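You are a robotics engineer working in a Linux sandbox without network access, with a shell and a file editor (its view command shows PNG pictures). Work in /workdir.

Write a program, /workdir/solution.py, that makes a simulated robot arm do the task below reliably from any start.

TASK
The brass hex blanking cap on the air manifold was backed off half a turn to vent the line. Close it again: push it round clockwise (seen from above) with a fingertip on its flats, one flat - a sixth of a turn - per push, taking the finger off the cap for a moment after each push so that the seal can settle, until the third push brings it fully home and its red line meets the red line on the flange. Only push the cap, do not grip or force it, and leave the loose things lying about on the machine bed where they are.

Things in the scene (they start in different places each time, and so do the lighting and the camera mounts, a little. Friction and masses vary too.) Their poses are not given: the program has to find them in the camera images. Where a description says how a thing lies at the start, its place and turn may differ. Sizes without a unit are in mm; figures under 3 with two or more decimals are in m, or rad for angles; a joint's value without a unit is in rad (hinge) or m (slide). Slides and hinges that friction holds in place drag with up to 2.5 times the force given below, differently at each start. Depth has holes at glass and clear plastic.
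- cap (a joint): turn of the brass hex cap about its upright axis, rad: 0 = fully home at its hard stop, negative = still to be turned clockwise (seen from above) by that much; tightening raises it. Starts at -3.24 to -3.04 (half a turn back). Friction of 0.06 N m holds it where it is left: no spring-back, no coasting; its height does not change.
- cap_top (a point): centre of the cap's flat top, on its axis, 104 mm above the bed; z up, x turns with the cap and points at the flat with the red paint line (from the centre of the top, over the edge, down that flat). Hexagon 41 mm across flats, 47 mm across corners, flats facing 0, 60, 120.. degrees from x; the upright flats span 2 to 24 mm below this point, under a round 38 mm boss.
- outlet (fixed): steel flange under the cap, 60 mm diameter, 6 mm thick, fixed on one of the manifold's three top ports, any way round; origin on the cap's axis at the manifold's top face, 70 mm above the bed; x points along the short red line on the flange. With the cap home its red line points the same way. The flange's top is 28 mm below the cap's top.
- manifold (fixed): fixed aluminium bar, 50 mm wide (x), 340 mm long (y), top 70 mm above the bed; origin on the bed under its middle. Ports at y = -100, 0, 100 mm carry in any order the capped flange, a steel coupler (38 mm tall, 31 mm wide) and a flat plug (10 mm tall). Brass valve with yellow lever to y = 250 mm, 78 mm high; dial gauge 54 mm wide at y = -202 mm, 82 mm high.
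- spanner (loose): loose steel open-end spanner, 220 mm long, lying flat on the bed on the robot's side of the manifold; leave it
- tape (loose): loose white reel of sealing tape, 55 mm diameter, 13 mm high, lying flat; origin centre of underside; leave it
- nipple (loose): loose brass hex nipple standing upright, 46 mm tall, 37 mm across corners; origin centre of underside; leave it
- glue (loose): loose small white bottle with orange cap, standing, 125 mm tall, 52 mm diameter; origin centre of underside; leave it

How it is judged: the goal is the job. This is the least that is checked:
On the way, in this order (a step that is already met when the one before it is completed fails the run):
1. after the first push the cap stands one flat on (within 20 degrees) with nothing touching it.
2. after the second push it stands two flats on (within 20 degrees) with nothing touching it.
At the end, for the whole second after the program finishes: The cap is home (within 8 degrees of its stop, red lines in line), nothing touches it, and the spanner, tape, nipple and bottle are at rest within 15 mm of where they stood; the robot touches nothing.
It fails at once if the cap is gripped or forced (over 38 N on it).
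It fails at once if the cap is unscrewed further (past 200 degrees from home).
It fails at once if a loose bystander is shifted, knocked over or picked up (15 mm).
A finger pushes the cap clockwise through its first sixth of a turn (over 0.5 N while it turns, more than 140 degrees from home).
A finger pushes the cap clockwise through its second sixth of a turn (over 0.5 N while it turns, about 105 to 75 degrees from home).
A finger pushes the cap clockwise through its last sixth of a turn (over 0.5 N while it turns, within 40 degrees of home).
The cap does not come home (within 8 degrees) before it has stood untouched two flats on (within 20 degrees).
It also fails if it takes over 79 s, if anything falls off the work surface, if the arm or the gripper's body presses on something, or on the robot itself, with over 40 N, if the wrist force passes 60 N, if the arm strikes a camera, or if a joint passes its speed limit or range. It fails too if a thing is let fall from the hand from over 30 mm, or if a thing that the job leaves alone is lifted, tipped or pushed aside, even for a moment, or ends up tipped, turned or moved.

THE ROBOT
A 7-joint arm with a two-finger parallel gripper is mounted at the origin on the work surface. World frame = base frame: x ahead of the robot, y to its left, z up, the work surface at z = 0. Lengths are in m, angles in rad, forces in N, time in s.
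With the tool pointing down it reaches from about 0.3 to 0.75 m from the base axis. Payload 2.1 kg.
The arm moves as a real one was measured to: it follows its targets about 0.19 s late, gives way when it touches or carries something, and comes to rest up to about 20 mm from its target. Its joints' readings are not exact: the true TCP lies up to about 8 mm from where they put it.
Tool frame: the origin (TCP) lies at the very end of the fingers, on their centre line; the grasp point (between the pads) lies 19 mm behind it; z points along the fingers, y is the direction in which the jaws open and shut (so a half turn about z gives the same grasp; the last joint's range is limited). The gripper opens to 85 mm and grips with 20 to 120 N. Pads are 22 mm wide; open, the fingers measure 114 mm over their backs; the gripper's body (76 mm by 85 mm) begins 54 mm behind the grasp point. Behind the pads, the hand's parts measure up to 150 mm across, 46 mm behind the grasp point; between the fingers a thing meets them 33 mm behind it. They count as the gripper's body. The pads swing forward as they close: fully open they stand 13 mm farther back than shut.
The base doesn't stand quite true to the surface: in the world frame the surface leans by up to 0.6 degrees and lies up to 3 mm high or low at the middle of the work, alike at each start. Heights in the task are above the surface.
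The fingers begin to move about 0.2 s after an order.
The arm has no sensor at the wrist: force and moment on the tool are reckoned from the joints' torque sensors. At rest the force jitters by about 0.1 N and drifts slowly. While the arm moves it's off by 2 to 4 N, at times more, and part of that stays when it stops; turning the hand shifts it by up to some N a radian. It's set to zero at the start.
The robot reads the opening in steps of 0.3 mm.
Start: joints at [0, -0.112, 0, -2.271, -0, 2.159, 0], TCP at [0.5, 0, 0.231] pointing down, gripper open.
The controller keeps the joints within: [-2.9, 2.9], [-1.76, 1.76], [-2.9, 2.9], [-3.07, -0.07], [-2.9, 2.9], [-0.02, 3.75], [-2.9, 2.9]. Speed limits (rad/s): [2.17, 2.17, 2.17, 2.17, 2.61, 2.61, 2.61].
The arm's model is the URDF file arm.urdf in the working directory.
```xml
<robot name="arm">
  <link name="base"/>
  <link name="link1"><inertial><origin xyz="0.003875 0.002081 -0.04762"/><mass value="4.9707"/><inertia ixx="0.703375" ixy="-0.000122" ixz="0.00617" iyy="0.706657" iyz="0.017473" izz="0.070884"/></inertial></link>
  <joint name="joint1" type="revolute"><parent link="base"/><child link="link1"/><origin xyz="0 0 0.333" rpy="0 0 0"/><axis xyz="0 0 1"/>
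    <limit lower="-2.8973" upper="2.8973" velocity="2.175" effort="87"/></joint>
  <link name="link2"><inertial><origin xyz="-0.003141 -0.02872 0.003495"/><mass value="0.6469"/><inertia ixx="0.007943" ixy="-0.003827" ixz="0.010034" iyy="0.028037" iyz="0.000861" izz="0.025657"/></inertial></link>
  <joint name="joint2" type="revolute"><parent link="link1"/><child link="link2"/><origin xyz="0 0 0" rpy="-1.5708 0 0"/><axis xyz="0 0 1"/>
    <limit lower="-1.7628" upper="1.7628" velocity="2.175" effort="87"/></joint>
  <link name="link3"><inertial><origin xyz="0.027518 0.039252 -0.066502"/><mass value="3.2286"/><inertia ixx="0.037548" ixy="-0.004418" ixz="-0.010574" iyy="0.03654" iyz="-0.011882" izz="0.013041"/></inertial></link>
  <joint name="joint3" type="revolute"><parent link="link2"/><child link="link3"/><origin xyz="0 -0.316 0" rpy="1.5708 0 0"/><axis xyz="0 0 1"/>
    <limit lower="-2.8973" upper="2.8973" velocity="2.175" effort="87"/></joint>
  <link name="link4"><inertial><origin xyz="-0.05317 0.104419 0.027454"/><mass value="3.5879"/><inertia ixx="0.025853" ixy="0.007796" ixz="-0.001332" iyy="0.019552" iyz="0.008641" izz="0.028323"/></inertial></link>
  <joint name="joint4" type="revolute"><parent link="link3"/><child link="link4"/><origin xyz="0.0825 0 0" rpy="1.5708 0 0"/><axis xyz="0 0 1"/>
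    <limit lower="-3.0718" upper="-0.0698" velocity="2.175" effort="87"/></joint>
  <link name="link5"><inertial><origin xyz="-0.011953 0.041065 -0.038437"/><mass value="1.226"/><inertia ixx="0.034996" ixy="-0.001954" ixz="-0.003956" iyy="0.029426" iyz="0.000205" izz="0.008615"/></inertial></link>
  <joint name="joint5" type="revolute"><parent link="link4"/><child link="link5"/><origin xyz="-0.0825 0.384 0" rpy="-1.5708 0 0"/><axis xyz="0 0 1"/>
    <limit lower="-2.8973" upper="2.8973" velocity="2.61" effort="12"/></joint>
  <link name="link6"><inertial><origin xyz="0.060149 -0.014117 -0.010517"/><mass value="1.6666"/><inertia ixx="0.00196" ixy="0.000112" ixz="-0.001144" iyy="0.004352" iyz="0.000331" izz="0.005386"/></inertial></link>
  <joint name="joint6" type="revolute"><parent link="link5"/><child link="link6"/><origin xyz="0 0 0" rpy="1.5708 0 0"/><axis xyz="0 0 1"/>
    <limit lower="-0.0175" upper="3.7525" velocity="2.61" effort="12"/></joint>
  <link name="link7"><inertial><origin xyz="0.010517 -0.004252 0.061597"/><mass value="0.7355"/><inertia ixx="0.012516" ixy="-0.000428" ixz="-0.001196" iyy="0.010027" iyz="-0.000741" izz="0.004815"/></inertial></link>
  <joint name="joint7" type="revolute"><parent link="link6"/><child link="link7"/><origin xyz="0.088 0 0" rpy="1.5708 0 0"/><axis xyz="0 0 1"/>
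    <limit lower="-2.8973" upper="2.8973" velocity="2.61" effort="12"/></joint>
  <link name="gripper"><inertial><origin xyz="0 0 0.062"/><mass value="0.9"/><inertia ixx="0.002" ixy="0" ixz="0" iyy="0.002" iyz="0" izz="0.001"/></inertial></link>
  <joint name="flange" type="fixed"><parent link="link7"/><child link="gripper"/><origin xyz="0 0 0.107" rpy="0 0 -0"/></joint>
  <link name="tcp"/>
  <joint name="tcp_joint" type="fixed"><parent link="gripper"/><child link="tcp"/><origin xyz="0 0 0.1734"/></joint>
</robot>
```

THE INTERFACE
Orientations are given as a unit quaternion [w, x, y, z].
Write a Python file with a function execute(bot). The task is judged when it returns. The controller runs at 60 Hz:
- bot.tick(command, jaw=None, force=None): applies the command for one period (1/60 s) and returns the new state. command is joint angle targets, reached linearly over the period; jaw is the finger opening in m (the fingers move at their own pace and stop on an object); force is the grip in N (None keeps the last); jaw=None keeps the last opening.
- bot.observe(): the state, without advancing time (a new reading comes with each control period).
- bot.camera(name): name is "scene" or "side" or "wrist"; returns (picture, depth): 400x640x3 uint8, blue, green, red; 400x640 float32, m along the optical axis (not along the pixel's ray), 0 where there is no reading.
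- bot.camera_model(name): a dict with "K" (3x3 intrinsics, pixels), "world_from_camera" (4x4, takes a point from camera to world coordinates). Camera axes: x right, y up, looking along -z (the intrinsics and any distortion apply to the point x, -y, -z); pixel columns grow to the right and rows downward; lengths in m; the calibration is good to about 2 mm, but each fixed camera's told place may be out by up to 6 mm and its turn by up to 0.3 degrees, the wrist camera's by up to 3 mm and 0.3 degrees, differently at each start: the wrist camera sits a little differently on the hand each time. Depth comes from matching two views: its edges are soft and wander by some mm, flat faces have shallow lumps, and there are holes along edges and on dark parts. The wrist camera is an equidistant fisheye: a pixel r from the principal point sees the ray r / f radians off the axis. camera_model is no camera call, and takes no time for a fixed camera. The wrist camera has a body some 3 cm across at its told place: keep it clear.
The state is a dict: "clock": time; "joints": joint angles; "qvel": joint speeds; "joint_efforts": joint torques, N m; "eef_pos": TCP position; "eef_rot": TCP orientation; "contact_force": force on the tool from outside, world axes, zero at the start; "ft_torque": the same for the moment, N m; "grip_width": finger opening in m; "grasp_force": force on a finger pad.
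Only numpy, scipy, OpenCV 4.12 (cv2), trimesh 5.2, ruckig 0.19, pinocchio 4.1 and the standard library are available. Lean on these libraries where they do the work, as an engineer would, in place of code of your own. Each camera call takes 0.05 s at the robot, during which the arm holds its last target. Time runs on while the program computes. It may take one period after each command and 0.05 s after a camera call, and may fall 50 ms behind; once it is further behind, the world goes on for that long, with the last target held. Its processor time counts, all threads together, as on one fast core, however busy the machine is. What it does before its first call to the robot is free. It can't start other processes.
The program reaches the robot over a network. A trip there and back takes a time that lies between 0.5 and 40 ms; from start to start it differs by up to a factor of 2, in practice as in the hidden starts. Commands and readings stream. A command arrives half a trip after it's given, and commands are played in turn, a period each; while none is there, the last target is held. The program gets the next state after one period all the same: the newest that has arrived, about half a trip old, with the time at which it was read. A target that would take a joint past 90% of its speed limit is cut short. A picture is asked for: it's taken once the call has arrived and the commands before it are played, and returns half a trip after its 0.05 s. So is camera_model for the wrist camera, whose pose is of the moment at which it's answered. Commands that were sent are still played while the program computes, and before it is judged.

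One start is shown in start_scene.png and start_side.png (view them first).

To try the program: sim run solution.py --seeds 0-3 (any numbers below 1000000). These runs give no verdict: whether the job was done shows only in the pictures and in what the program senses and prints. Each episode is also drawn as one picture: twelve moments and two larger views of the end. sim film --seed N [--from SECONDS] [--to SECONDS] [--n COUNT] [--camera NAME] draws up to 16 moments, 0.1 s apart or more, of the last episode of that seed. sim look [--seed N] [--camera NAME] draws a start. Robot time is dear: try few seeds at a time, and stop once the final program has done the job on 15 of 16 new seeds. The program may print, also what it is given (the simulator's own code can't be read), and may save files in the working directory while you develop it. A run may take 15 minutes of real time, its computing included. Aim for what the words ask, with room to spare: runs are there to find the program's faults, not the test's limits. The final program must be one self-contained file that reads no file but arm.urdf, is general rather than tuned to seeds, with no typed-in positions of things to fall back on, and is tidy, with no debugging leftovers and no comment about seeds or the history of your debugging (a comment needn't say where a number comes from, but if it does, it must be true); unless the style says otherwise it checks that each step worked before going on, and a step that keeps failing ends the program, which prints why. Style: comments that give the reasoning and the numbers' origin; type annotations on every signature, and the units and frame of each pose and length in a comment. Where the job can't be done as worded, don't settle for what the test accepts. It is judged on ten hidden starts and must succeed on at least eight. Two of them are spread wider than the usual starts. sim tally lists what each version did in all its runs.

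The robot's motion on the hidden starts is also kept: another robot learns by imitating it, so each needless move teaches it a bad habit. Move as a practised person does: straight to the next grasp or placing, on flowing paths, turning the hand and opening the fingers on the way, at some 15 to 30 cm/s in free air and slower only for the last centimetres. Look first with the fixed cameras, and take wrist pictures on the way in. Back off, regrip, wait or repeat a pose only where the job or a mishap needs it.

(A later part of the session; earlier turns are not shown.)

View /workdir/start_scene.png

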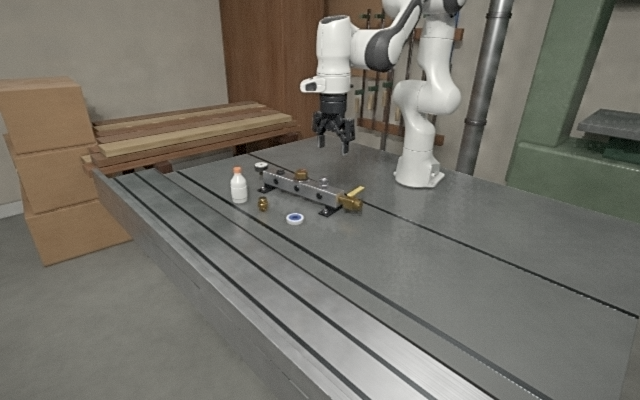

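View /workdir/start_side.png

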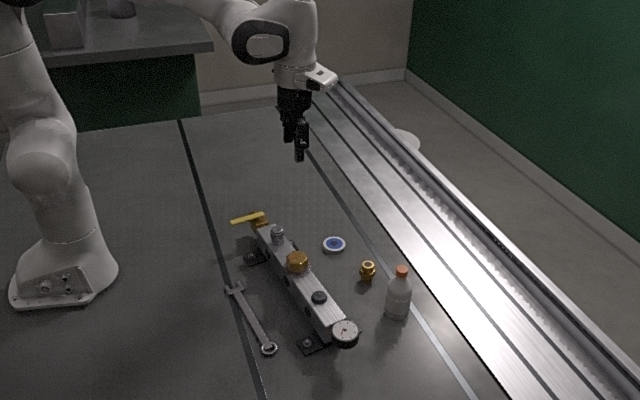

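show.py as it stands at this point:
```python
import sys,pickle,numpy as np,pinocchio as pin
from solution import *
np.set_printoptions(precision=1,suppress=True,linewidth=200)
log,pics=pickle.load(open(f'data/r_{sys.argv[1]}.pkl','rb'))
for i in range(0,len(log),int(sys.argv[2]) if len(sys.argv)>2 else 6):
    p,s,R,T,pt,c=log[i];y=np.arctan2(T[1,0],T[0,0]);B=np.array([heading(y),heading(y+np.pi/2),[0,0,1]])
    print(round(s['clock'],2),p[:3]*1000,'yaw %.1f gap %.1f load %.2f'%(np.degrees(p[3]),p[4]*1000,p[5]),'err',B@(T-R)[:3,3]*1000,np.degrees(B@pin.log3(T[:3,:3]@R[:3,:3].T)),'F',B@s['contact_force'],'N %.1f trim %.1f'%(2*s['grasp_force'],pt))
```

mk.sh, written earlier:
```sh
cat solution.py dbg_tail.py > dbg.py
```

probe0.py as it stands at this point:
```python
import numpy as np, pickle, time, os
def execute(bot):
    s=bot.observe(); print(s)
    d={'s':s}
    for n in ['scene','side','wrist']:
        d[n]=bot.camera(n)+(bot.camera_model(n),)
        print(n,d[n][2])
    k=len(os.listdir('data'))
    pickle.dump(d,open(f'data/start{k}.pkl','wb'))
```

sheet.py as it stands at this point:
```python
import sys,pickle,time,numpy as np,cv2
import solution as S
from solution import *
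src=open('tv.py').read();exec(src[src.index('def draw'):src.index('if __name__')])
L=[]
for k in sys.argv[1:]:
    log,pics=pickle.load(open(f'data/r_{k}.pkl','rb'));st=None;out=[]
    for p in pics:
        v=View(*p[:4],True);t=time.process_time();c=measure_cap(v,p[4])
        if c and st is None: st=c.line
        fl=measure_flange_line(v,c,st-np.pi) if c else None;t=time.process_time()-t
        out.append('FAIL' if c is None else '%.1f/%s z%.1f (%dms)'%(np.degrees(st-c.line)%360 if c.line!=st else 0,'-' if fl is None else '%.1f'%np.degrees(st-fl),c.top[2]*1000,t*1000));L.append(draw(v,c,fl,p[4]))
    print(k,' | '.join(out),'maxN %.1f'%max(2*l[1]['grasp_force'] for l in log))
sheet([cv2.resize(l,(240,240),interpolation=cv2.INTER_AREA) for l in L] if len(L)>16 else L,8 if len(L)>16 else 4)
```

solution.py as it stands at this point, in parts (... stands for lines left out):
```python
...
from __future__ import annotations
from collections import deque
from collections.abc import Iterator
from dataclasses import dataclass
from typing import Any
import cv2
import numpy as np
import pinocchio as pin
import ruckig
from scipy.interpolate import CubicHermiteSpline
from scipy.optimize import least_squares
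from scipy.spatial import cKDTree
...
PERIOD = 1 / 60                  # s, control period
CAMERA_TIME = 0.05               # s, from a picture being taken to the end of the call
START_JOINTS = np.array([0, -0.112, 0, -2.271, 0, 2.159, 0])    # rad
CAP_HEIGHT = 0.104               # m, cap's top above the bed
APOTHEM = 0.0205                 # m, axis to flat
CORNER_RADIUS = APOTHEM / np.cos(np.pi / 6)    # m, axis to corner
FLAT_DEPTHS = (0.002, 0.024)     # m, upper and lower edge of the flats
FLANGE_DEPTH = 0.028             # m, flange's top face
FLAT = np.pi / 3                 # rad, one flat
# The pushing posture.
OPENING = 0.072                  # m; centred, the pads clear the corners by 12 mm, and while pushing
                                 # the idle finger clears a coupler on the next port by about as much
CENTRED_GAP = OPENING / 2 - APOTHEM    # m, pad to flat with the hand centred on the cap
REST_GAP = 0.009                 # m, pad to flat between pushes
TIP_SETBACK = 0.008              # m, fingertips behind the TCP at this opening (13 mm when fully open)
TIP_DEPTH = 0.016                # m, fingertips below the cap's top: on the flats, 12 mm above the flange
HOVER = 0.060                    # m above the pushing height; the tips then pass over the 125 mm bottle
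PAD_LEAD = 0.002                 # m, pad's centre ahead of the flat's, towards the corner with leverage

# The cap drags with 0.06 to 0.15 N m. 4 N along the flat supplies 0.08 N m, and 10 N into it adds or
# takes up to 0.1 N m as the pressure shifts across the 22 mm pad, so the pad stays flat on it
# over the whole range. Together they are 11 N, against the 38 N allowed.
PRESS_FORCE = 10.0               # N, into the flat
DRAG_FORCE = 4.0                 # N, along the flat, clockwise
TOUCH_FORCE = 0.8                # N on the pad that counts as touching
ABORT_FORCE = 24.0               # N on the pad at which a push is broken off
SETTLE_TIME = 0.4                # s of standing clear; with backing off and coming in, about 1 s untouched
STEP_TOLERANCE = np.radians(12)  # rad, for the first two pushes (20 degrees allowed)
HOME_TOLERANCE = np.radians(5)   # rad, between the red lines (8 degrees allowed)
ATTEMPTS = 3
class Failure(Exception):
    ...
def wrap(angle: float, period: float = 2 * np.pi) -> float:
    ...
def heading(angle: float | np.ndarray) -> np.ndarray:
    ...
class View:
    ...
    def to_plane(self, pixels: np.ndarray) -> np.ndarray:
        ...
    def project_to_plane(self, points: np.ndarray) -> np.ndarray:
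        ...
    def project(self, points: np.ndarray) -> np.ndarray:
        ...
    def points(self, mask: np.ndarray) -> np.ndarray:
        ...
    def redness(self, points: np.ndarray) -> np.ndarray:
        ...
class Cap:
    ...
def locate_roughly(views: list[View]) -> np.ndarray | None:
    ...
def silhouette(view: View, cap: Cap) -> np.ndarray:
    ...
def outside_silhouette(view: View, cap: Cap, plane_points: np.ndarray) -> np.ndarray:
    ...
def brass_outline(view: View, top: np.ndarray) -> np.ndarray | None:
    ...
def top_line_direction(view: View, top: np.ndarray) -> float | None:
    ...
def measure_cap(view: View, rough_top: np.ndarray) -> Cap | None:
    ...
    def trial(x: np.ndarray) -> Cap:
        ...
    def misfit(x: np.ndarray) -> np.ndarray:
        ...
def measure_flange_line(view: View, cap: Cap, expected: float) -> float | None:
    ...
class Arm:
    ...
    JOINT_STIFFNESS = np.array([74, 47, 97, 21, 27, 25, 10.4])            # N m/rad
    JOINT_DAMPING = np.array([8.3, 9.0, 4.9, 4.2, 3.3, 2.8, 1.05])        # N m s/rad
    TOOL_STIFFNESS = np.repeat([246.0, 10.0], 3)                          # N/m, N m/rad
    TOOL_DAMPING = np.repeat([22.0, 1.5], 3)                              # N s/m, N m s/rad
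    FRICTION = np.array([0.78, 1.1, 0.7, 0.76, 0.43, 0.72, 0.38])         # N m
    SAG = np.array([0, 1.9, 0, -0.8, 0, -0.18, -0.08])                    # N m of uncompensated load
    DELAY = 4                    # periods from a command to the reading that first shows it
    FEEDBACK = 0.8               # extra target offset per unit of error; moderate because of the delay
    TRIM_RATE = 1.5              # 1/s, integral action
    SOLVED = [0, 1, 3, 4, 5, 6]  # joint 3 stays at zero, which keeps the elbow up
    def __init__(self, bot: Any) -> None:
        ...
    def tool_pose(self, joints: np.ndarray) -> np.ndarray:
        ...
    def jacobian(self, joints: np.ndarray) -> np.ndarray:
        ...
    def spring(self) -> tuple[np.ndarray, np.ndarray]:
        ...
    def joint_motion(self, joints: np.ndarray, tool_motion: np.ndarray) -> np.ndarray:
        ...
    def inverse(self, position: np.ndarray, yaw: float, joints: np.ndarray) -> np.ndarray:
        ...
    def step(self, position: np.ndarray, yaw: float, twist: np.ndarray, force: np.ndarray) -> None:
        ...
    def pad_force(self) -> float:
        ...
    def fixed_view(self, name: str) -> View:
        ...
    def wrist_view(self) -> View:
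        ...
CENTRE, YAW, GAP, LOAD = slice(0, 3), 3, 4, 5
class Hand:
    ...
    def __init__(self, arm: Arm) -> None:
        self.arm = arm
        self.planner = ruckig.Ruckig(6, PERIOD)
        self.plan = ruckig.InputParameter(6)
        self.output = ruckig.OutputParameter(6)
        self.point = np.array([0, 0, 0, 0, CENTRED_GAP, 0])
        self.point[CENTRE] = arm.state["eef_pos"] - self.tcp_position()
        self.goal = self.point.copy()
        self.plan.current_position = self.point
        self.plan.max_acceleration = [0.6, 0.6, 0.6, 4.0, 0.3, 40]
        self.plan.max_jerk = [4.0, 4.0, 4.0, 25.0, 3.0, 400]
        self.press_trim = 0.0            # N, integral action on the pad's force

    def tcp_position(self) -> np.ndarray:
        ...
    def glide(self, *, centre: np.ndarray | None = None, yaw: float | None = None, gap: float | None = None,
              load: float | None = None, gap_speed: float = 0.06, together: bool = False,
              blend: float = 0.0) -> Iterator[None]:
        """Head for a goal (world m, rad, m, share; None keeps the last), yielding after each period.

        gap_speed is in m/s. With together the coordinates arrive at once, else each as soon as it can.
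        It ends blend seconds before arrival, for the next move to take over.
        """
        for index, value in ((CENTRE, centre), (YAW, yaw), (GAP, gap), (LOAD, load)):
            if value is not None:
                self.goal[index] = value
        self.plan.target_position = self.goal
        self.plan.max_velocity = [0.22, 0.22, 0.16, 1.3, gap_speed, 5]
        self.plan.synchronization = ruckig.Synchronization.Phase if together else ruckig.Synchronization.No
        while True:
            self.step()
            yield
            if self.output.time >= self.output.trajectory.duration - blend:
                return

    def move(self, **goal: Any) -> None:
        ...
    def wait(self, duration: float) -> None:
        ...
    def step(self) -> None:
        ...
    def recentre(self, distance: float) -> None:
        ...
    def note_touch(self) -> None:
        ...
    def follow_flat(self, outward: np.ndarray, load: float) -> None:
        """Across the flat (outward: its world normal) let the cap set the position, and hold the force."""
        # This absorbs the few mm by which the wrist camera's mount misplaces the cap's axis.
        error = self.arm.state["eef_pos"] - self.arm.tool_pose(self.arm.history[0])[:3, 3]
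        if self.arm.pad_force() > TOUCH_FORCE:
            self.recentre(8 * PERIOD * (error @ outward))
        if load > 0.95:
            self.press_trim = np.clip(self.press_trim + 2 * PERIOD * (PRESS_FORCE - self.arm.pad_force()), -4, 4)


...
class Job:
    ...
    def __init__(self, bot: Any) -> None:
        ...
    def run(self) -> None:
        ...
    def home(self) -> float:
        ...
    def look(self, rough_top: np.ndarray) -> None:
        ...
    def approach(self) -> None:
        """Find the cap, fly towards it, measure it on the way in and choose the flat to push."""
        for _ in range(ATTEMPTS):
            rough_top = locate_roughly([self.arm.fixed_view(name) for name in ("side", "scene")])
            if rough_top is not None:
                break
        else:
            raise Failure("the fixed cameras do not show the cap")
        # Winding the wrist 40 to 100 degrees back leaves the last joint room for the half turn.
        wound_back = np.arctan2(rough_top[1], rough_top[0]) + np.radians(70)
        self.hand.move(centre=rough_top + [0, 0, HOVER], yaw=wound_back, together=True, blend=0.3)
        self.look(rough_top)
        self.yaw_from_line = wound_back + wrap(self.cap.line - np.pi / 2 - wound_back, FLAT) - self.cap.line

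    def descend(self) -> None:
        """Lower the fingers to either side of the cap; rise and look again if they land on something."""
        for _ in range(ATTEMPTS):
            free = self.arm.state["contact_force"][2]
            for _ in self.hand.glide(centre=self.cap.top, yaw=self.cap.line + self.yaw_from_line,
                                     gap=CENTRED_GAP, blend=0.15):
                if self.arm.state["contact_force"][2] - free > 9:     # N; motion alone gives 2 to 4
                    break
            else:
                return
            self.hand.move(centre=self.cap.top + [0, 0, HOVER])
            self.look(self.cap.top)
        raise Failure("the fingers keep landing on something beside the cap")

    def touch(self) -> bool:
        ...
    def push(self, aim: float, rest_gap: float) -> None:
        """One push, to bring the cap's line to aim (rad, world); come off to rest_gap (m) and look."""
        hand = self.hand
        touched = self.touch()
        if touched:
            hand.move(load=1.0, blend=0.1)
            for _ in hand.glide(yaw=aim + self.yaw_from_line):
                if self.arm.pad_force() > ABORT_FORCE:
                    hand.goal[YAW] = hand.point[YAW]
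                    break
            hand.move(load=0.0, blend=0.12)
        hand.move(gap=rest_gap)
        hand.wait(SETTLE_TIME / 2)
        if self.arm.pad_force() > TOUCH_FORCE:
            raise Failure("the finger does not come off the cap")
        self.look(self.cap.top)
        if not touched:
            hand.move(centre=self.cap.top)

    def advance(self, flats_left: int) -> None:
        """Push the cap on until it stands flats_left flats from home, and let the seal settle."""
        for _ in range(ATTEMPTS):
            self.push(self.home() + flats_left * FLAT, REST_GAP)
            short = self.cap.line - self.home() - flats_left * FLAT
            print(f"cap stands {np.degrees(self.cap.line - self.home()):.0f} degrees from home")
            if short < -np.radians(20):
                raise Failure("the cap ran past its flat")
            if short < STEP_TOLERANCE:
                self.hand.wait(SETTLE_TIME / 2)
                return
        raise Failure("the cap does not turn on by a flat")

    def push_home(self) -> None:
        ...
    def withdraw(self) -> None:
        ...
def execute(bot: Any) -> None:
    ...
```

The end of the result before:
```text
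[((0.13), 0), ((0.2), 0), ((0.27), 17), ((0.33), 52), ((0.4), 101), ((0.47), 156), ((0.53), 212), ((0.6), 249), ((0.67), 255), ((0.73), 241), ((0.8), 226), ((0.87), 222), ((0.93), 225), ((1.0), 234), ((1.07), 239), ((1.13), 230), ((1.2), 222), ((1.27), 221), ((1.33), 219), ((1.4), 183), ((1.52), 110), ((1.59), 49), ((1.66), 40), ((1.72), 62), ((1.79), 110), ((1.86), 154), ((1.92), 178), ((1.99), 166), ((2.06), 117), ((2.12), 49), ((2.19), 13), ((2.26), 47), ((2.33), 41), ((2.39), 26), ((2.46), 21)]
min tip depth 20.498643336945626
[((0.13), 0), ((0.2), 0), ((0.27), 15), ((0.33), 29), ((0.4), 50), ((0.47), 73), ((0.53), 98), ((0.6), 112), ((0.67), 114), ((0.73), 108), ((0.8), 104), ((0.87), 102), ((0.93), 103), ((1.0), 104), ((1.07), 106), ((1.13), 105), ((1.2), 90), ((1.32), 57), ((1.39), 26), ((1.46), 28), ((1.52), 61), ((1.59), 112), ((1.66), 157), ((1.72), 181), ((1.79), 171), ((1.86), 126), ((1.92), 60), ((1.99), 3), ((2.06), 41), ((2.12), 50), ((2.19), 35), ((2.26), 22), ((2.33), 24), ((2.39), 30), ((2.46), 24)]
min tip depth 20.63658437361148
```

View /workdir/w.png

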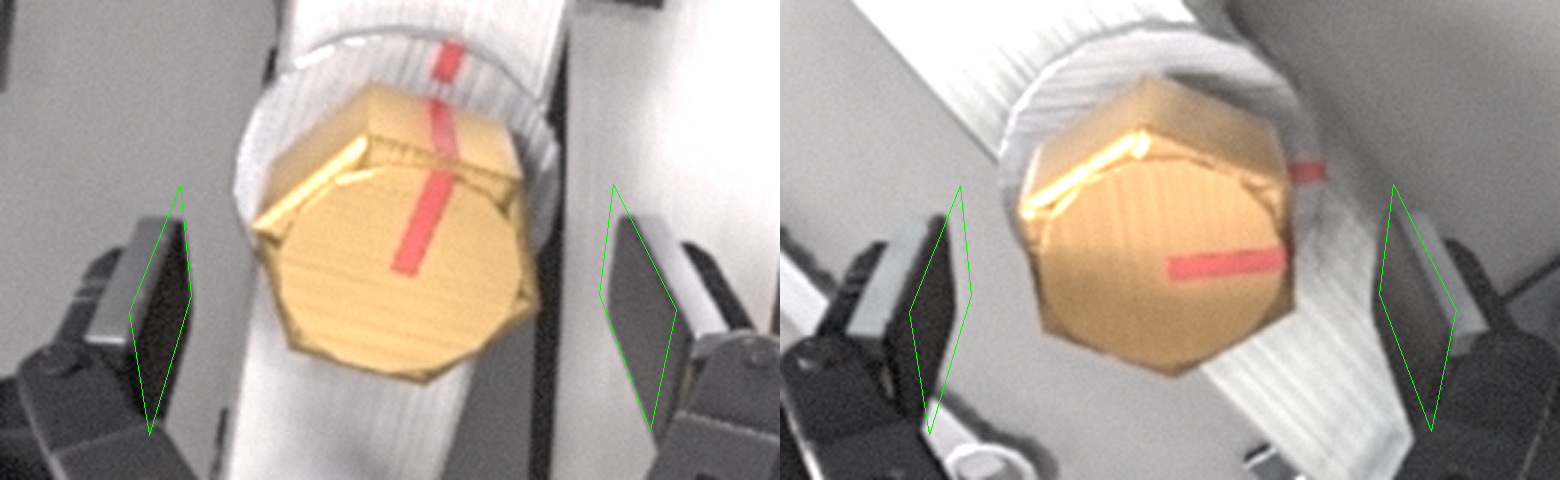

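```bash
cd /workdir; cat > tip2.py <<'E'
import pickle,numpy as np,cv2,lib
from solution import *
np.set_printoptions(precision=1,suppress=True,linewidth=200)
def rep(v,T,half,name):
    v=View(v.colour,v.depth,v.intrinsics,np.linalg.inv(T)@v.pose,True)
    P=v.points(np.ones((400,640)))*1000
    out=[]
    for s in(-1,1):
        # inner pad face, and front edge face
        f=P[(abs(P[:,0])<7)&(P[:,2]>-45)&(P[:,2]<-22)&(abs(P[:,1]*s-half)<8)]
        g=P[(abs(P[:,0]+11)<8)&(P[:,2]>-42)&(P[:,2]<-25)&(abs(P[:,1]*s-half-5)<2.5)]
        h=P[(abs(P[:,0])<16)&(P[:,2]>-30)&(P[:,2]<10)&(abs(P[:,1]*s-half-2)<5)]
        out+=[np.median(f[:,1]),np.median(g[:,0]),np.percentile(h[:,2],95)]
    print(name,np.array(out))
    return v
L=[]
for k in range(6):
    d=pickle.load(open(f'data/start{k}.pkl','rb'));w=d['wrist'];v=rep(View(w[0],w[1],w[2]['K'],w[2]['world_from_camera'],True),lib.fk(d['s']['joints']),42.7,k)
    im=cv2.resize(cv2.convertScaleAbs(v.colour[230:330,190:460],alpha=1.5),None,fx=3,fy=3,interpolation=cv2.INTER_CUBIC)
    for y in(-.0427,.0427):
        P=np.array([[-.011,y,-.0505],[-.011,y,-.013],[.011,y,-.013],[.011,y,-.0505]])
        cv2.polylines(im,[((v.project(P)-[190,230]+.5)*3-.5).astype(np.int32)],True,(0,255,0))
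    L.append(im)
cv2.imwrite('w.png',np.vstack([np.hstack(L[i:i+2]) for i in(0,2,4)]))
for k in('680_150','543_-6'):
    log,pics=pickle.load(open(f'data/r_{k}.pkl','rb'));p=pics[3];rep(View(*p[:4],True),log[p[5]-1][3],36,k)
E
python tip2.py
```

View /workdir/w.png

```text
0 [-40.5  -7.5 -12.8  45.   -8.6 -11.6]
1 [-43.6  -8.  -13.8  41.9  -8.2  -8.6]
2 [-42.8  -7.7 -11.1  42.6  -7.4 -11.9]
3 [-43.1  -9.3 -12.7  42.8  -9.5  -9. ]
4 [-43.4 -11.1  -8.7  42.3 -11.2  -9.8]
5 [-42.4 -10.  -10.4  42.9 -10.1  -9.9]
680_150 [-37.1  -7.9  -8.2  35.5  -8.2  -5.2]
543_-6 [-33.5  -7.7   5.4  38.   -8.6  -8. ]
```

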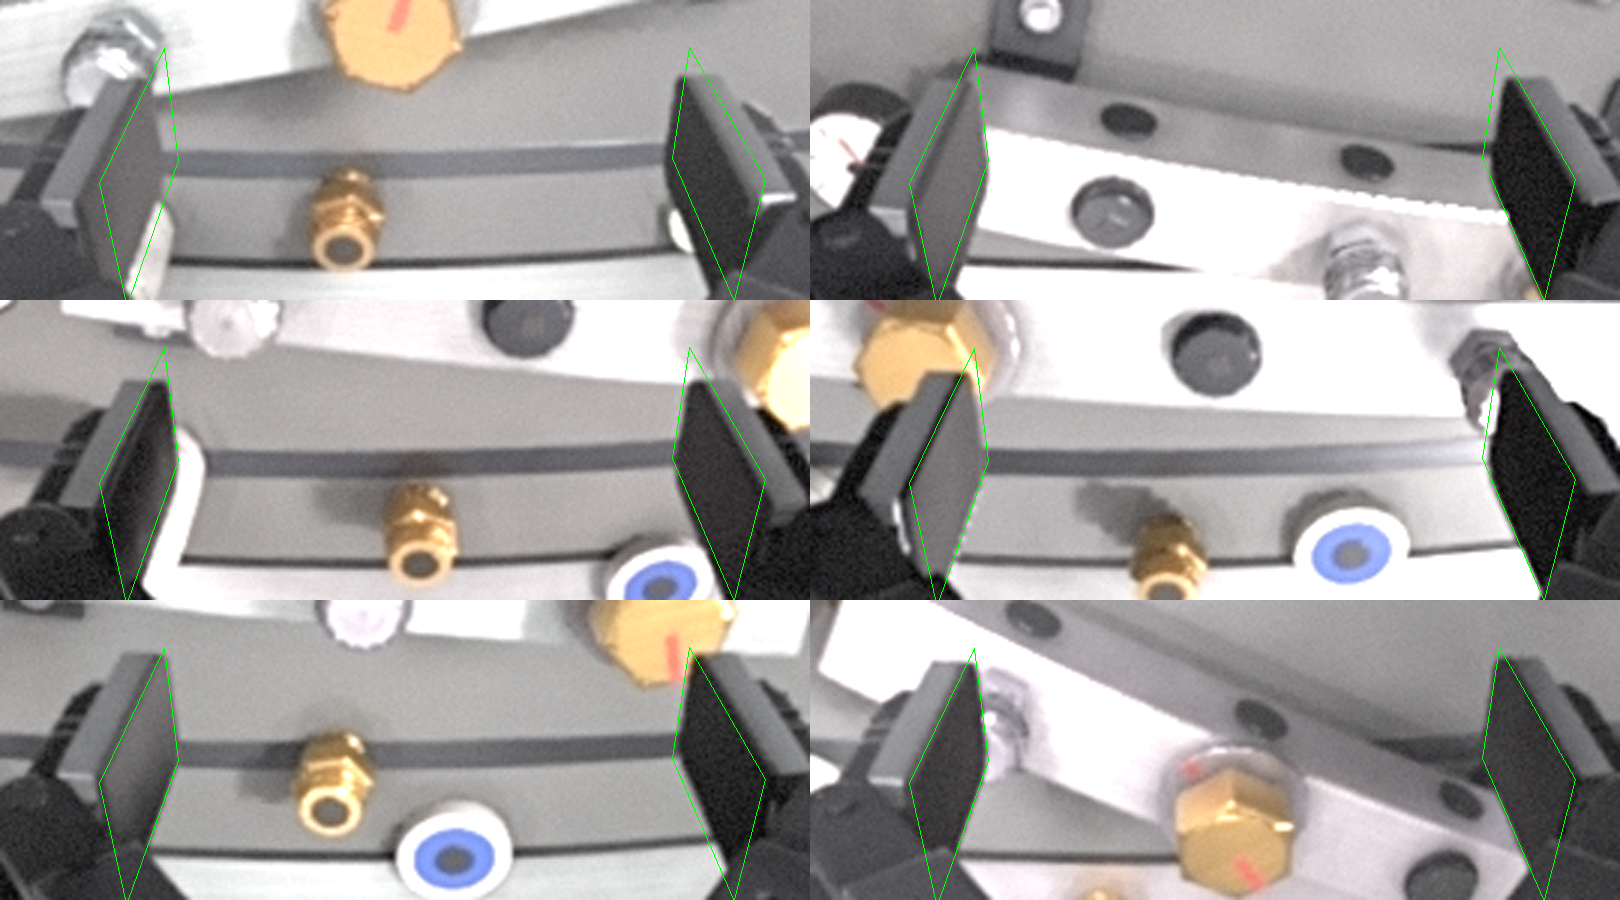

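```bash
cd /workdir; python - <<'E'
s=open('/workdir/solution.py').read()
def rep(a,b):
    global s
    assert s.count(a)==1,a
    s=s.replace(a,b)
rep("HOVER = 0.060 ","HOVER = 0.070 ")
rep("PAD_LEAD = 0.002 ","PAD_LEAD = 0.001 ")
rep("[0.6, 0.6, 0.6, 4.0, 0.3, 40]","[0.6, 0.6, 0.4, 4.0, 0.3, 40]")
rep("[4.0, 4.0, 4.0, 25.0, 3.0, 400]","[4.0, 4.0, 2.0, 25.0, 3.0, 400]")
rep("[0.22, 0.22, 0.16, 1.3, gap_speed, 5]","[0.22, 0.22, 0.16, 1.6, gap_speed, 5]")
rep("together=True, blend=0.3","together=True, blend=0.45")
rep("""        hand.wait(SETTLE_TIME / 2)
        if self.arm""","        if self.arm")
rep("self.hand.wait(SETTLE_TIME / 2)","self.hand.wait(SETTLE_TIME)")
rep("""        # Winding the wrist""","""        if np.linalg.norm(rough_top[:2]) > MAX_REACH:
            raise Failure("the cap is out of reach")
        # Winding the wrist""")
rep("PAD_LEAD = ","MAX_REACH = 0.785                # m from the base axis; at 0.80 the elbow is straight\nPAD_LEAD = ")
open('/workdir/solution.py','w').write(s)
E
sh mk.sh; sim run dbg.py --seeds 2-9 | tee out.txt; python sheet.py $(grep ' log ' out.txt | awk '{print $2}')
```

View /workdir/w.png

```text
seed 2: ran (14.23 s, 0.12 s of it while the program computed)
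  peaks (forces smoothed over 0.04 s; joint_speed as a share of its limit): {'wrist_N': 14.54, 'joint_speed': 0.65}
  printed:
    cap stands 118 degrees from home
    cap stands 58 degrees from home
    cap stands -0 degrees from home
    done: the cap is home
    log 564_135
seed 3: ran (14.12 s, 0.27 s of it while the program computed)
  peaks (forces smoothed over 0.04 s; joint_speed as a share of its limit): {'wrist_N': 15.85, 'joint_speed': 0.76}
  printed:
    cap stands 119 degrees from home
    cap stands 60 degrees from home
    cap stands 0 degrees from home
    done: the cap is home
    log 558_-103
seed 4: ran (14.18 s, 0.19 s of it while the program computed)
  peaks (forces smoothed over 0.04 s; joint_speed as a share of its limit): {'wrist_N': 19.65, 'joint_speed': 0.65}
  printed:
    cap stands 119 degrees from home
    cap stands 60 degrees from home
    cap stands 0 degrees from home
    done: the cap is home
    log 632_0
seed 5: ran (14.4 s, 0.2 s of it while the program computed)
  peaks (forces smoothed over 0.04 s; joint_speed as a share of its limit): {'wrist_N': 15.76, 'joint_speed': 0.66}
  printed:
    cap stands 120 degrees from home
    cap stands 60 degrees from home
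    cap stands -0 degrees from home
    done: the cap is home
    log 548_80
seed 6: ran (14.41 s, 0.08 s of it while the program computed)
  peaks (forces smoothed over 0.04 s; joint_speed as a share of its limit): {'wrist_N': 18.71, 'joint_speed': 0.66}
  printed:
    cap stands 120 degrees from home
    cap stands 58 degrees from home
    cap stands -0 degrees from home
    done: the cap is home
    log 508_160
seed 7: ran (13.98 s, 0.1 s of it while the program computed)
  peaks (forces smoothed over 0.04 s; joint_speed as a share of its limit): {'wrist_N': 19.15, 'joint_speed': 0.72}
  printed:
    cap stands 117 degrees from home
    cap stands 59 degrees from home
    cap stands 0 degrees from home
    done: the cap is home
    log 598_-74
seed 8: ran (14.65 s)
  peaks (forces smoothed over 0.04 s; joint_speed as a share of its limit): {'wrist_N': 18.8, 'joint_speed': 0.66}
  printed:
    cap stands 119 degrees from home
    cap stands 59 degrees from home
    cap stands 0 degrees from home
    done: the cap is home
    log 605_307
seed 9: ran (13.97 s)
  peaks (forces smoothed over 0.04 s; joint_speed as a share of its limit): {'wrist_N': 15.98, 'joint_speed': 0.66}
  printed:
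    cap stands 120 degrees from home
    cap stands 60 degrees from home
    cap stands -0 degrees from home
    done: the cap is home
    log 556_-15
seed 2 drawn, picture: /workdir/pics/film_19_2.png
seed 3 drawn, picture: /workdir/pics/film_19_3.png
seed 4 drawn, picture: /workdir/pics/film_19_4.png
seed 5 drawn, picture: /workdir/pics/film_19_5.png
seed 6 drawn, picture: /workdir/pics/film_19_6.png
seed 7 drawn, picture: /workdir/pics/film_19_7.png
seed 8 drawn, picture: /workdir/pics/film_19_8.png
seed 9 drawn, picture: /workdir/pics/film_19_9.png
8 run
564_135 0.0/- z107.7 (26ms) | 61.4/179.0 z107.9 (33ms) | 120.9/178.7 z108.0 (36ms) | 178.8/178.8 z108.0 (27ms) maxN 14.0
558_-103 0.0/178.7 z109.9 (24ms) | 60.2/179.0 z109.6 (28ms) | 119.1/179.2 z109.7 (26ms) | 178.7/- z109.6 (32ms) maxN 13.9
632_0 0.0/174.4 z107.1 (24ms) | 55.3/175.0 z106.3 (34ms) | 115.0/175.9 z106.3 (28ms) | 174.9/- z106.4 (31ms) maxN 15.7
548_80 0.0/177.7 z105.5 (23ms) | 58.2/178.5 z106.3 (31ms) | 118.4/179.2 z105.9 (29ms) | 179.0/179.2 z105.9 (31ms) maxN 14.0
508_160 0.0/184.1 z110.7 (27ms) | 64.1/184.6 z110.2 (24ms) | 126.0/- z110.2 (32ms) | 184.5/- z110.3 (34ms) maxN 15.0
598_-74 0.0/- z110.1 (22ms) | 60.5/177.6 z109.5 (28ms) | 118.5/178.0 z109.6 (29ms) | 177.9/178.8 z109.6 (35ms) maxN 17.4
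605_307 0.0/180.5 z109.5 (27ms) | 61.3/180.6 z109.1 (28ms) | 122.0/- z109.1 (26ms) | 180.5/- z109.1 (29ms) maxN 15.2
556_-15 0.0/175.6 z109.8 (24ms) | 56.4/176.9 z109.3 (43ms) | 116.7/177.8 z109.3 (39ms) | 177.5/178.5 z109.3 (33ms) maxN 14.1
```

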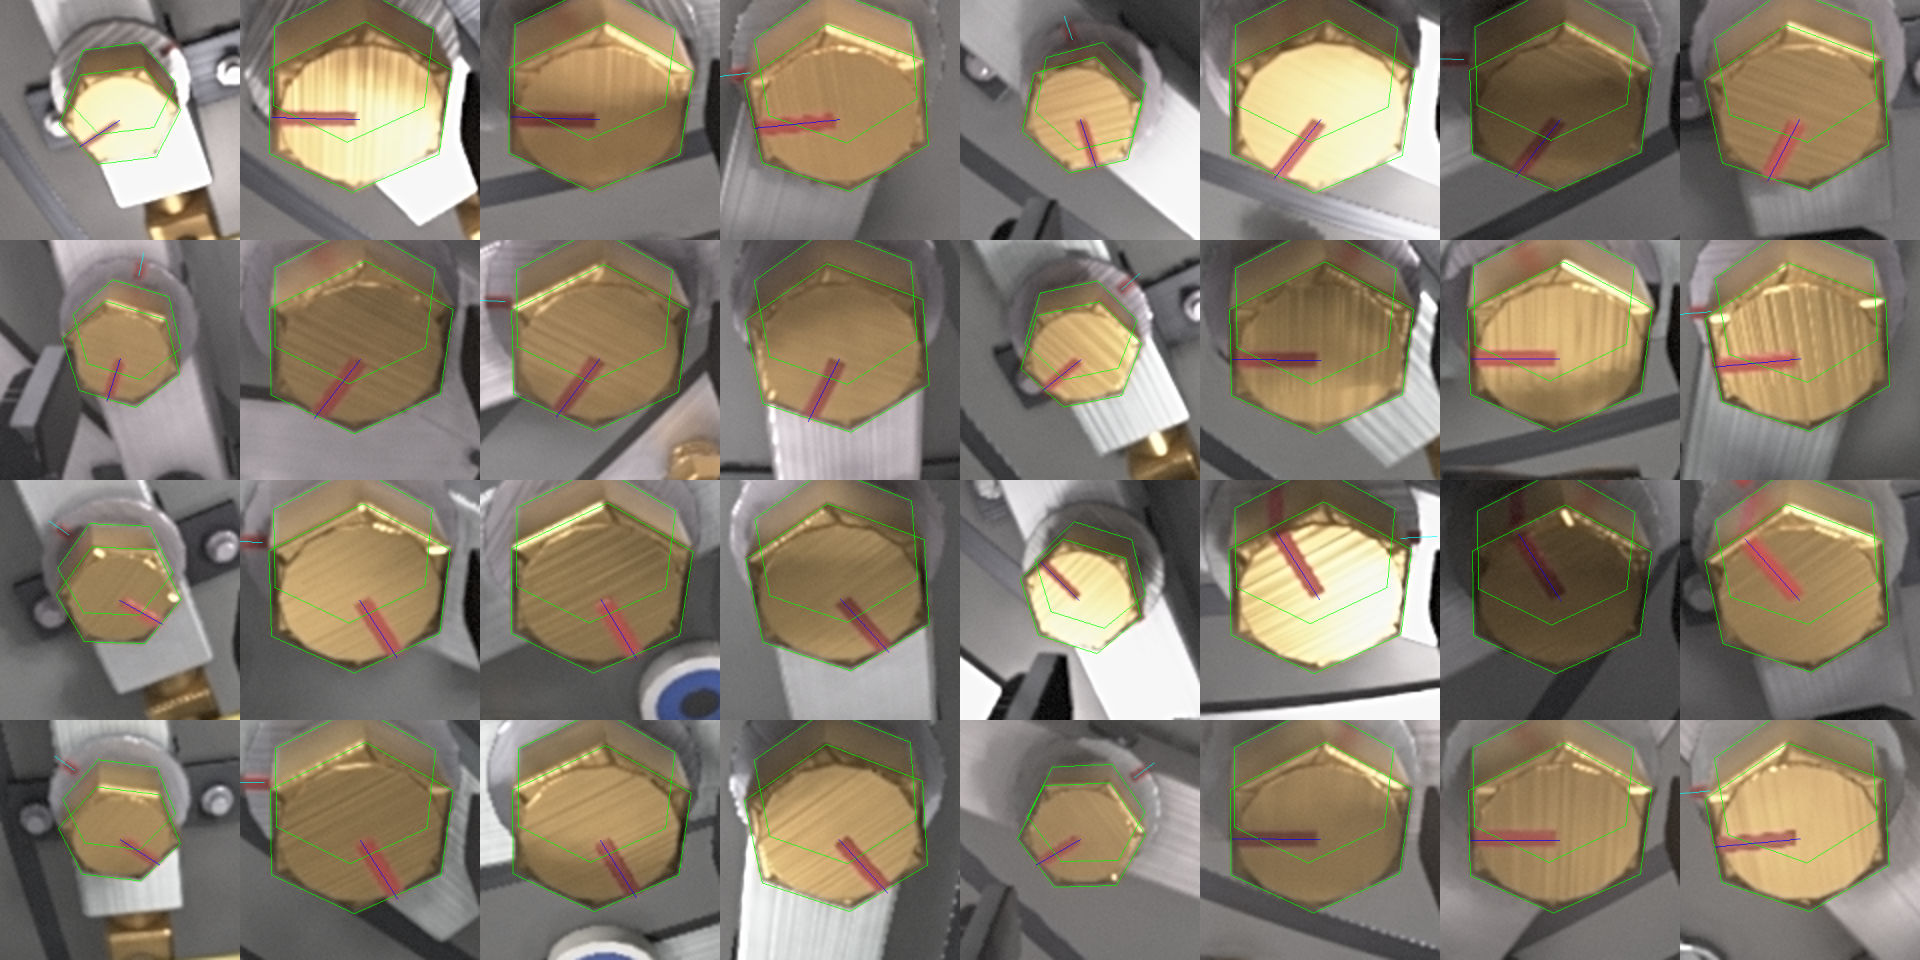

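```bash
cd /workdir; cat > marg.py <<'E'
import sys,pickle,numpy as np,cv2
from solution import *
np.set_printoptions(precision=2,suppress=True,linewidth=200)
for k in sys.argv[1:]:
    log,pics=pickle.load(open(f'data/r_{k}.pkl','rb'))
    t=np.array([l[1]['clock'] for l in log]);N=np.array([2*l[1]['grasp_force'] for l in log]);X=np.array([l[3][:3,3] for l in log]);C=np.array([l[5] for l in log]);Q=np.array([l[1]['joints'] for l in log]);V=np.array([l[1]['qvel'] for l in log])
    on=N>.05;ed=t[1:][np.diff(on.astype(int))!=0];i0=np.argmax(on);c=log[i0+40][0][:3]
    ie=np.argmax(X[:,2]-.008<c[2]+.004)
    sc=[];bot=[]
    for p in pics:
        v=View(*p[:4],True);cap=measure_cap(v,p[4])
        if cap:
            s=v.redness(cap.top+np.linspace(.006,.016,8)[:,None,None]*heading(np.radians(np.arange(0,360,3)))).mean(0);sc.append(int(s.max()-np.median(s)))
        P=v.points(cv2.inRange(cv2.cvtColor(v.colour,cv2.COLOR_BGR2HSV),(5,90,40),(12,255,255)));P=P[(P[:,2]>.118)&(P[:,2]<.14)];d=np.linalg.norm(P[:,:2]-c[:2],axis=1);d=d[d>.04]
        if len(d)>30:bot.append(np.percentile(d,5))
    sp=np.linalg.norm(X[3:]-X[:-3],axis=1)/(t[3:]-t[:-3]);n=pics[0][5]
    print(k,'contact/off',np.diff(ed),'entry off %.1f'%(np.linalg.norm(X[ie,:2]-c[:2])*1000),'tip %.1f..%.1f'%((c[2]-X[on,2].max()+.008)*1000,(c[2]-X[:,2].min()+.008)*1000),'j7 %.2f'%C[:,6].max(),'cmdrate',(abs(np.diff(C,axis=0)).max(0)*60),'line',sc,'bottle',bot and round(min(bot),3),'v %.2f dip %.2f'%(sp.max(),sp[n:n+25].min()),'Fz',np.ptp([l[1]['contact_force'][2] for l in log[n:i0]]).round(1))
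E
python marg.py $(grep ' log ' out.txt | awk '{print $2}'); python show.py 558_-103 4 | head -40
```

```text
564_135 contact/off [2.05 1.2  2.02 1.18 2.12] entry off 4.3 tip 30.1..34.9 j7 1.72 cmdrate [0.56 0.83 0.15 1.37 0.18 1.58 2.76] line [51, 107, 56, 100] bottle 0.268 v 0.19 dip 0.07 Fz 2.7
558_-103 contact/off [2.   1.24 2.02 1.23 2.13] entry off 3.6 tip 31.0..34.9 j7 1.63 cmdrate [0.52 1.13 0.15 1.31 0.17 1.55 3.8 ] line [84, 131, 50, 109] bottle 0.161 v 0.23 dip 0.07 Fz 3.0
632_0 contact/off [2.   1.18 2.03 1.21 2.05] entry off 2.7 tip 31.8..33.5 j7 2.16 cmdrate [0.18 1.31 0.11 1.22 0.25 1.54 3.32] line [74, 79, 69, 78] bottle 0.207 v 0.22 dip 0.09 Fz 3.6
548_80 contact/off [2.02 1.27 2.05 1.22 2.1 ] entry off 0.8 tip 30.5..34.5 j7 1.66 cmdrate [0.4  0.82 0.14 1.39 0.14 1.58 2.96] line [89, 72, 107, 112] bottle 0.338 v 0.18 dip 0.06 Fz 3.4
508_160 contact/off [2.12 1.17 2.08 1.18 2.07] entry off 1.9 tip 31.5..33.5 j7 2.06 cmdrate [0.71 0.92 0.13 1.45 0.17 1.57 2.64] line [94, 107, 108, 78] bottle 0.312 v 0.19 dip 0.06 Fz 4.4
598_-74 contact/off [2.03 1.2  2.02 1.21 2.07] entry off 3.9 tip 31.3..33.6 j7 2.20 cmdrate [0.31 1.32 0.13 1.2  0.19 1.55 3.59] line [88, 119, 47, 124] bottle 0.152 v 0.23 dip 0.09 Fz 4.1
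605_307 contact/off [2.1  1.17 2.03 1.22 2.07] entry off 3.4 tip 31.9..34.6 j7 2.03 cmdrate [0.59 1.15 0.11 1.36 0.18 1.6  1.86] line [71, 99, 70, 100] bottle [] v 0.25 dip 0.06 Fz 3.6
556_-15 contact/off [2.03 1.18 2.03 1.21 2.1 ] entry off 1.9 tip 30.3..35.0 j7 1.79 cmdrate [0.18 0.8  0.14 1.35 0.17 1.56 3.32] line [68, 43, 80, 82] bottle 0.204 v 0.18 dip 0.06 Fz 3.5
0.31 [498.4  -0.  251.3] yaw 0.0 gap 15.5 load 0.00 err [-0. -0.  0.] [-0.  0.  0.] F [0.1 0.1 0. ] N 0.0 trim 0.0
0.38 [498.6  -0.2 251.1] yaw 0.1 gap 15.5 load 0.00 err [-0.  0.  0.] [ 0.   0.5 -0. ] F [-0.  -0.1  0. ] N 0.0 trim 0.0
0.44 [499.2  -1.4 250.3] yaw 0.8 gap 15.5 load 0.00 err [-0.2  0.4  0.3] [-0.   0.5 -0.2] F [0.1 0.2 0.2] N 0.0 trim 0.0
0.51 [500.8  -4.2 248.2] yaw 2.4 gap 15.5 load 0.00 err [-0.1  1.5  1. ] [ 0.   0.2 -0.7] F [-0.5 -0.   0.8] N 0.0 trim 0.0
0.57 [503.4  -8.7 244.8] yaw 5.0 gap 15.5 load 0.00 err [-0.5  2.6  1.6] [ 0.   0.  -1.1] F [-0.3  0.1  1.8] N 0.0 trim 0.0
0.64 [507.1 -15.  240.1] yaw 8.6 gap 15.5 load 0.00 err [-1.6  3.1  1.5] [ 0.   0.  -1.3] F [-0.7  0.5  0.6] N 0.0 trim 0.0
0.71 [511.7 -23.1 234.1] yaw 13.2 gap 15.5 load 0.00 err [-3.   3.3  1.1] [ 0.   0.1 -1.3] F [-0.5 -0.4 -0.6] N 0.0 trim 0.0
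0.78 [517.3 -32.7 226.9] yaw 18.7 gap 15.5 load 0.00 err [-3.8  3.4  0.8] [ 0.   0.1 -1.3] F [-1.   0.6 -1.7] N 0.0 trim 0.0
0.84 [523.3 -43.1 219.1] yaw 24.8 gap 15.5 load 0.00 err [-3.5  3.3  0.9] [ 0.   0.1 -1.2] F [-1.1  0.5 -1.3] N 0.0 trim 0.0
0.91 [529.4 -53.8 211.2] yaw 30.9 gap 15.5 load 0.00 err [-2.3  2.8  1. ] [ 0.   0.1 -1. ] F [-1.4  0.  -2.1] N 0.0 trim 0.0
0.97 [535.6 -64.4 203.3] yaw 37.0 gap 15.5 load 0.00 err [-1.   2.2  1. ] [ 0.   0.  -0.7] F [-0.3  0.2 -2. ] N 0.0 trim 0.0
1.04 [541.5 -74.6 195.6] yaw 42.8 gap 15.5 load 0.00 err [0.  1.9 0.9] [ 0.   0.  -0.5] F [-0.5 -0.3 -2. ] N 0.0 trim 0.0
1.17 [546.9 -83.9 188.8] yaw 48.1 gap 15.5 load 0.00 err [-2.  -7.2 -5.9] [0.1 0.1 4.3] F [-0.  -0.2 -2.4] N 0.0 trim 0.0
1.23 [552.3 -91.9 182.4] yaw 53.0 gap 15.5 load 0.00 err [-1.7 -4.6 -5. ] [0.2 0.1 2. ] F [-2.2 -0.7 -2.3] N 0.0 trim 0.0
1.3 [558.2 -97.7 176. ] yaw 57.8 gap 15.5 load 0.00 err [-0.4  0.3 -2.4] [ 0.4  0.2 -0.9] F [-1.7  1.  -1.7] N 0.0 trim 0.0
1.37 [ 563.2 -100.9  168.9] yaw 63.0 gap 15.5 load 0.00 err [1.9 3.7 1.4] [ 0.3  0.1 -1.8] F [-1.6  1.2 -0.2] N 0.0 trim 0.0
1.43 [ 566.3 -101.9  160.7] yaw 68.3 gap 15.5 load 0.00 err [3.9 3.9 4.8] [ 0.1  0.  -1.2] F [-0.4  0.4  0.3] N 0.0 trim 0.0
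1.5 [ 567.3 -102.   151.7] yaw 73.3 gap 15.5 load 0.00 err [4.1 1.7 6.4] [-0.2 -0.  -0.3] F [-1.   0.5  0.2] N 0.0 trim 0.0
1.57 [ 567.4 -102.   142.5] yaw 77.6 gap 15.5 load 0.00 err [ 2.3 -0.4  5.5] [-0.3 -0.   0.2] F [-0.9  1.1  0.3] N 0.0 trim 0.0
1.63 [ 567.4 -102.   133.6] yaw 80.9 gap 15.5 load 0.00 err [-0.6 -1.3  2.8] [-0.2 -0.   0.3] F [-1.3  1.8 -1. ] N 0.0 trim 0.0
1.7 [ 567.4 -102.   125.6] yaw 83.1 gap 15.5 load 0.00 err [-2.9 -0.8 -0.6] [-0.1  0.   0.3] F [-1.2  2.6 -1.5] N 0.0 trim 0.0
1.77 [ 567.4 -102.   119.2] yaw 84.4 gap 15.5 load 0.00 err [-3.4 -0.3 -3.3] [ 0.1 -0.   0.3] F [-1.3  1.7 -1.2] N 0.0 trim 0.0
1.83 [ 567.4 -102.   114.5] yaw 84.8 gap 15.5 load 0.00 err [-2.7 -0.3 -4.3] [ 0.2 -0.   0.4] F [-2.   1.8 -2.2] N 0.0 trim 0.0
1.9 [ 567.4 -102.   111.6] yaw 84.9 gap 15.5 load 0.00 err [-1.8 -0.8 -3.5] [ 0.1 -0.   0.3] F [-1.8  1.4 -2. ] N 0.0 trim 0.0
1.97 [ 567.4 -102.   110.3] yaw 84.9 gap 15.5 load 0.00 err [-1.  -1.2 -1.7] [ 0.1 -0.   0.3] F [-1.8  1.5 -1.6] N 0.0 trim 0.0
2.03 [ 567.4 -102.   109.9] yaw 84.9 gap 15.0 load 0.00 err [-0.8 -1.4 -0.3] [0.  0.  0.2] F [-1.7  1.3 -1.7] N 0.0 trim 0.0
2.1 [ 567.4 -102.   109.9] yaw 84.9 gap 13.5 load 0.00 err [-0.8 -0.7  0.1] [-0.   0.   0.2] F [-1.9  1.3 -1.7] N 0.0 trim 0.0
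2.17 [ 567.4 -102.   109.9] yaw 84.9 gap 11.5 load 0.00 err [-0.8  0.6  0.2] [-0.   0.   0.2] F [-2.   1.7 -1.7] N 0.0 trim 0.0
2.23 [ 567.4 -102.   109.9] yaw 84.9 gap 9.5 load 0.00 err [-0.9  1.1  0.6] [-0.1  0.   0.2] F [-1.3  2.2 -1.8] N 0.0 trim 0.0
2.3 [ 567.4 -102.   109.9] yaw 84.9 gap 7.5 load 0.00 err [-1.1  0.9  0.8] [-0.2  0.   0.2] F [-1.3  2.2 -1.8] N 0.0 trim 0.0
2.37 [ 567.4 -102.   109.9] yaw 84.9 gap 5.5 load 0.00 err [-1.3  0.7  0.9] [-0.2  0.   0.2] F [-1.4  1.8 -1.9] N 0.0 trim 0.0
2.43 [ 567.4 -102.   109.9] yaw 84.9 gap 3.5 load 0.00 err [-1.5  0.4  0.7] [-0.1  0.   0.2] F [-1.5  1.6 -2. ] N 0.0 trim 0.0
2.5 [ 567.4 -102.   109.9] yaw 84.9 gap 1.5 load 0.00 err [-1.6  0.2  0.4] [-0.1  0.   0.2] F [-1.7  2.5 -0.3] N 2.8 trim 0.0
2.57 [ 565.7 -101.9  109.9] yaw 84.9 gap -1.9 load 0.02 err [-1.6  2.2 -0. ] [ 0.3 -0.   0.1] F [-1.8  5.1  0.3] N 3.3 trim 0.0
2.63 [ 564.1 -101.7  109.9] yaw 84.9 gap -2.8 load 0.16 err [-1.6  3.7 -0.1] [ 0.5 -0.   0.1] F [-2.   6.1  0.4] N 4.5 trim 0.0
2.7 [ 562.3 -101.6  109.9] yaw 84.9 gap -2.5 load 0.43 err [-1.6  2.7 -0.1] [ 0.6 -0.   0.1] F [-2.   7.9  0.9] N 6.0 trim 0.0
2.77 [ 561.3 -101.5  109.9] yaw 84.9 gap -1.4 load 0.73 err [-1.4  0.2 -0.1] [ 0.6 -0.   0.1] F [-3.7  8.   0.1] N 6.0 trim 0.0
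2.83 [ 561.7 -101.5  109.9] yaw 84.9 gap -0.3 load 0.94 err [-1.4 -2.1  0.1] [ 0.3 -0.   0.1] F [-5.   8.8 -0.9] N 6.9 trim 0.0
2.9 [ 563.  -101.6  109.9] yaw 84.8 gap -0.0 load 1.00 err [-1.3 -2.8  0.5] [-0.   0.   0.1] F [-6.5  8.9 -1.8] N 7.1 trim 0.4
2.97 [ 564.4 -101.8  109.9] yaw 84.3 gap -0.0 load 1.00 err [-1.2 -1.7  0.7] [-0.3  0.   0.3] F [-6.8  9.4 -3.3] N 7.2 trim 0.8
Traceback (most recent call last):
  File "/workdir/show.py", line 7, in <module>
    print(round(s['clock'],2),p[:3]*1000,'yaw %.1f gap %.1f load %.2f'%(np.degrees(p[3]),p[4]*1000,p[5]),'err',B@(T-R)[:3,3]*1000,np.degrees(B@pin.log3(T[:3,:3]@R[:3,:3].T)),'F',B@s['contact_force'],'N %.1f trim %.1f'%(2*s['grasp_force'],pt))
    ~~~~~^^^^^^^^^^^^^^^^^^^^^^^^^^^^^^^^^^^^^^^^^^^^^^^^^^^^^^^^^^^^^^^^^^^^^^^^^^^^^^^^^^^^^^^^^^^^^^^^^^^^^^^^^^^^^^^^^^^^^^^^^^^^^^^^^^^^^^^^^^^^^^^^^^^^^^^^^^^^^^^^^^^^^^^^^^^^^^^^^^^^^^^^^^^^^^^^^^^^^^^^^^^^^^^^^^^^^^^^^^^^^^^^^^^^^^^^^
BrokenPipeError: [Errno 32] Broken pipe
```

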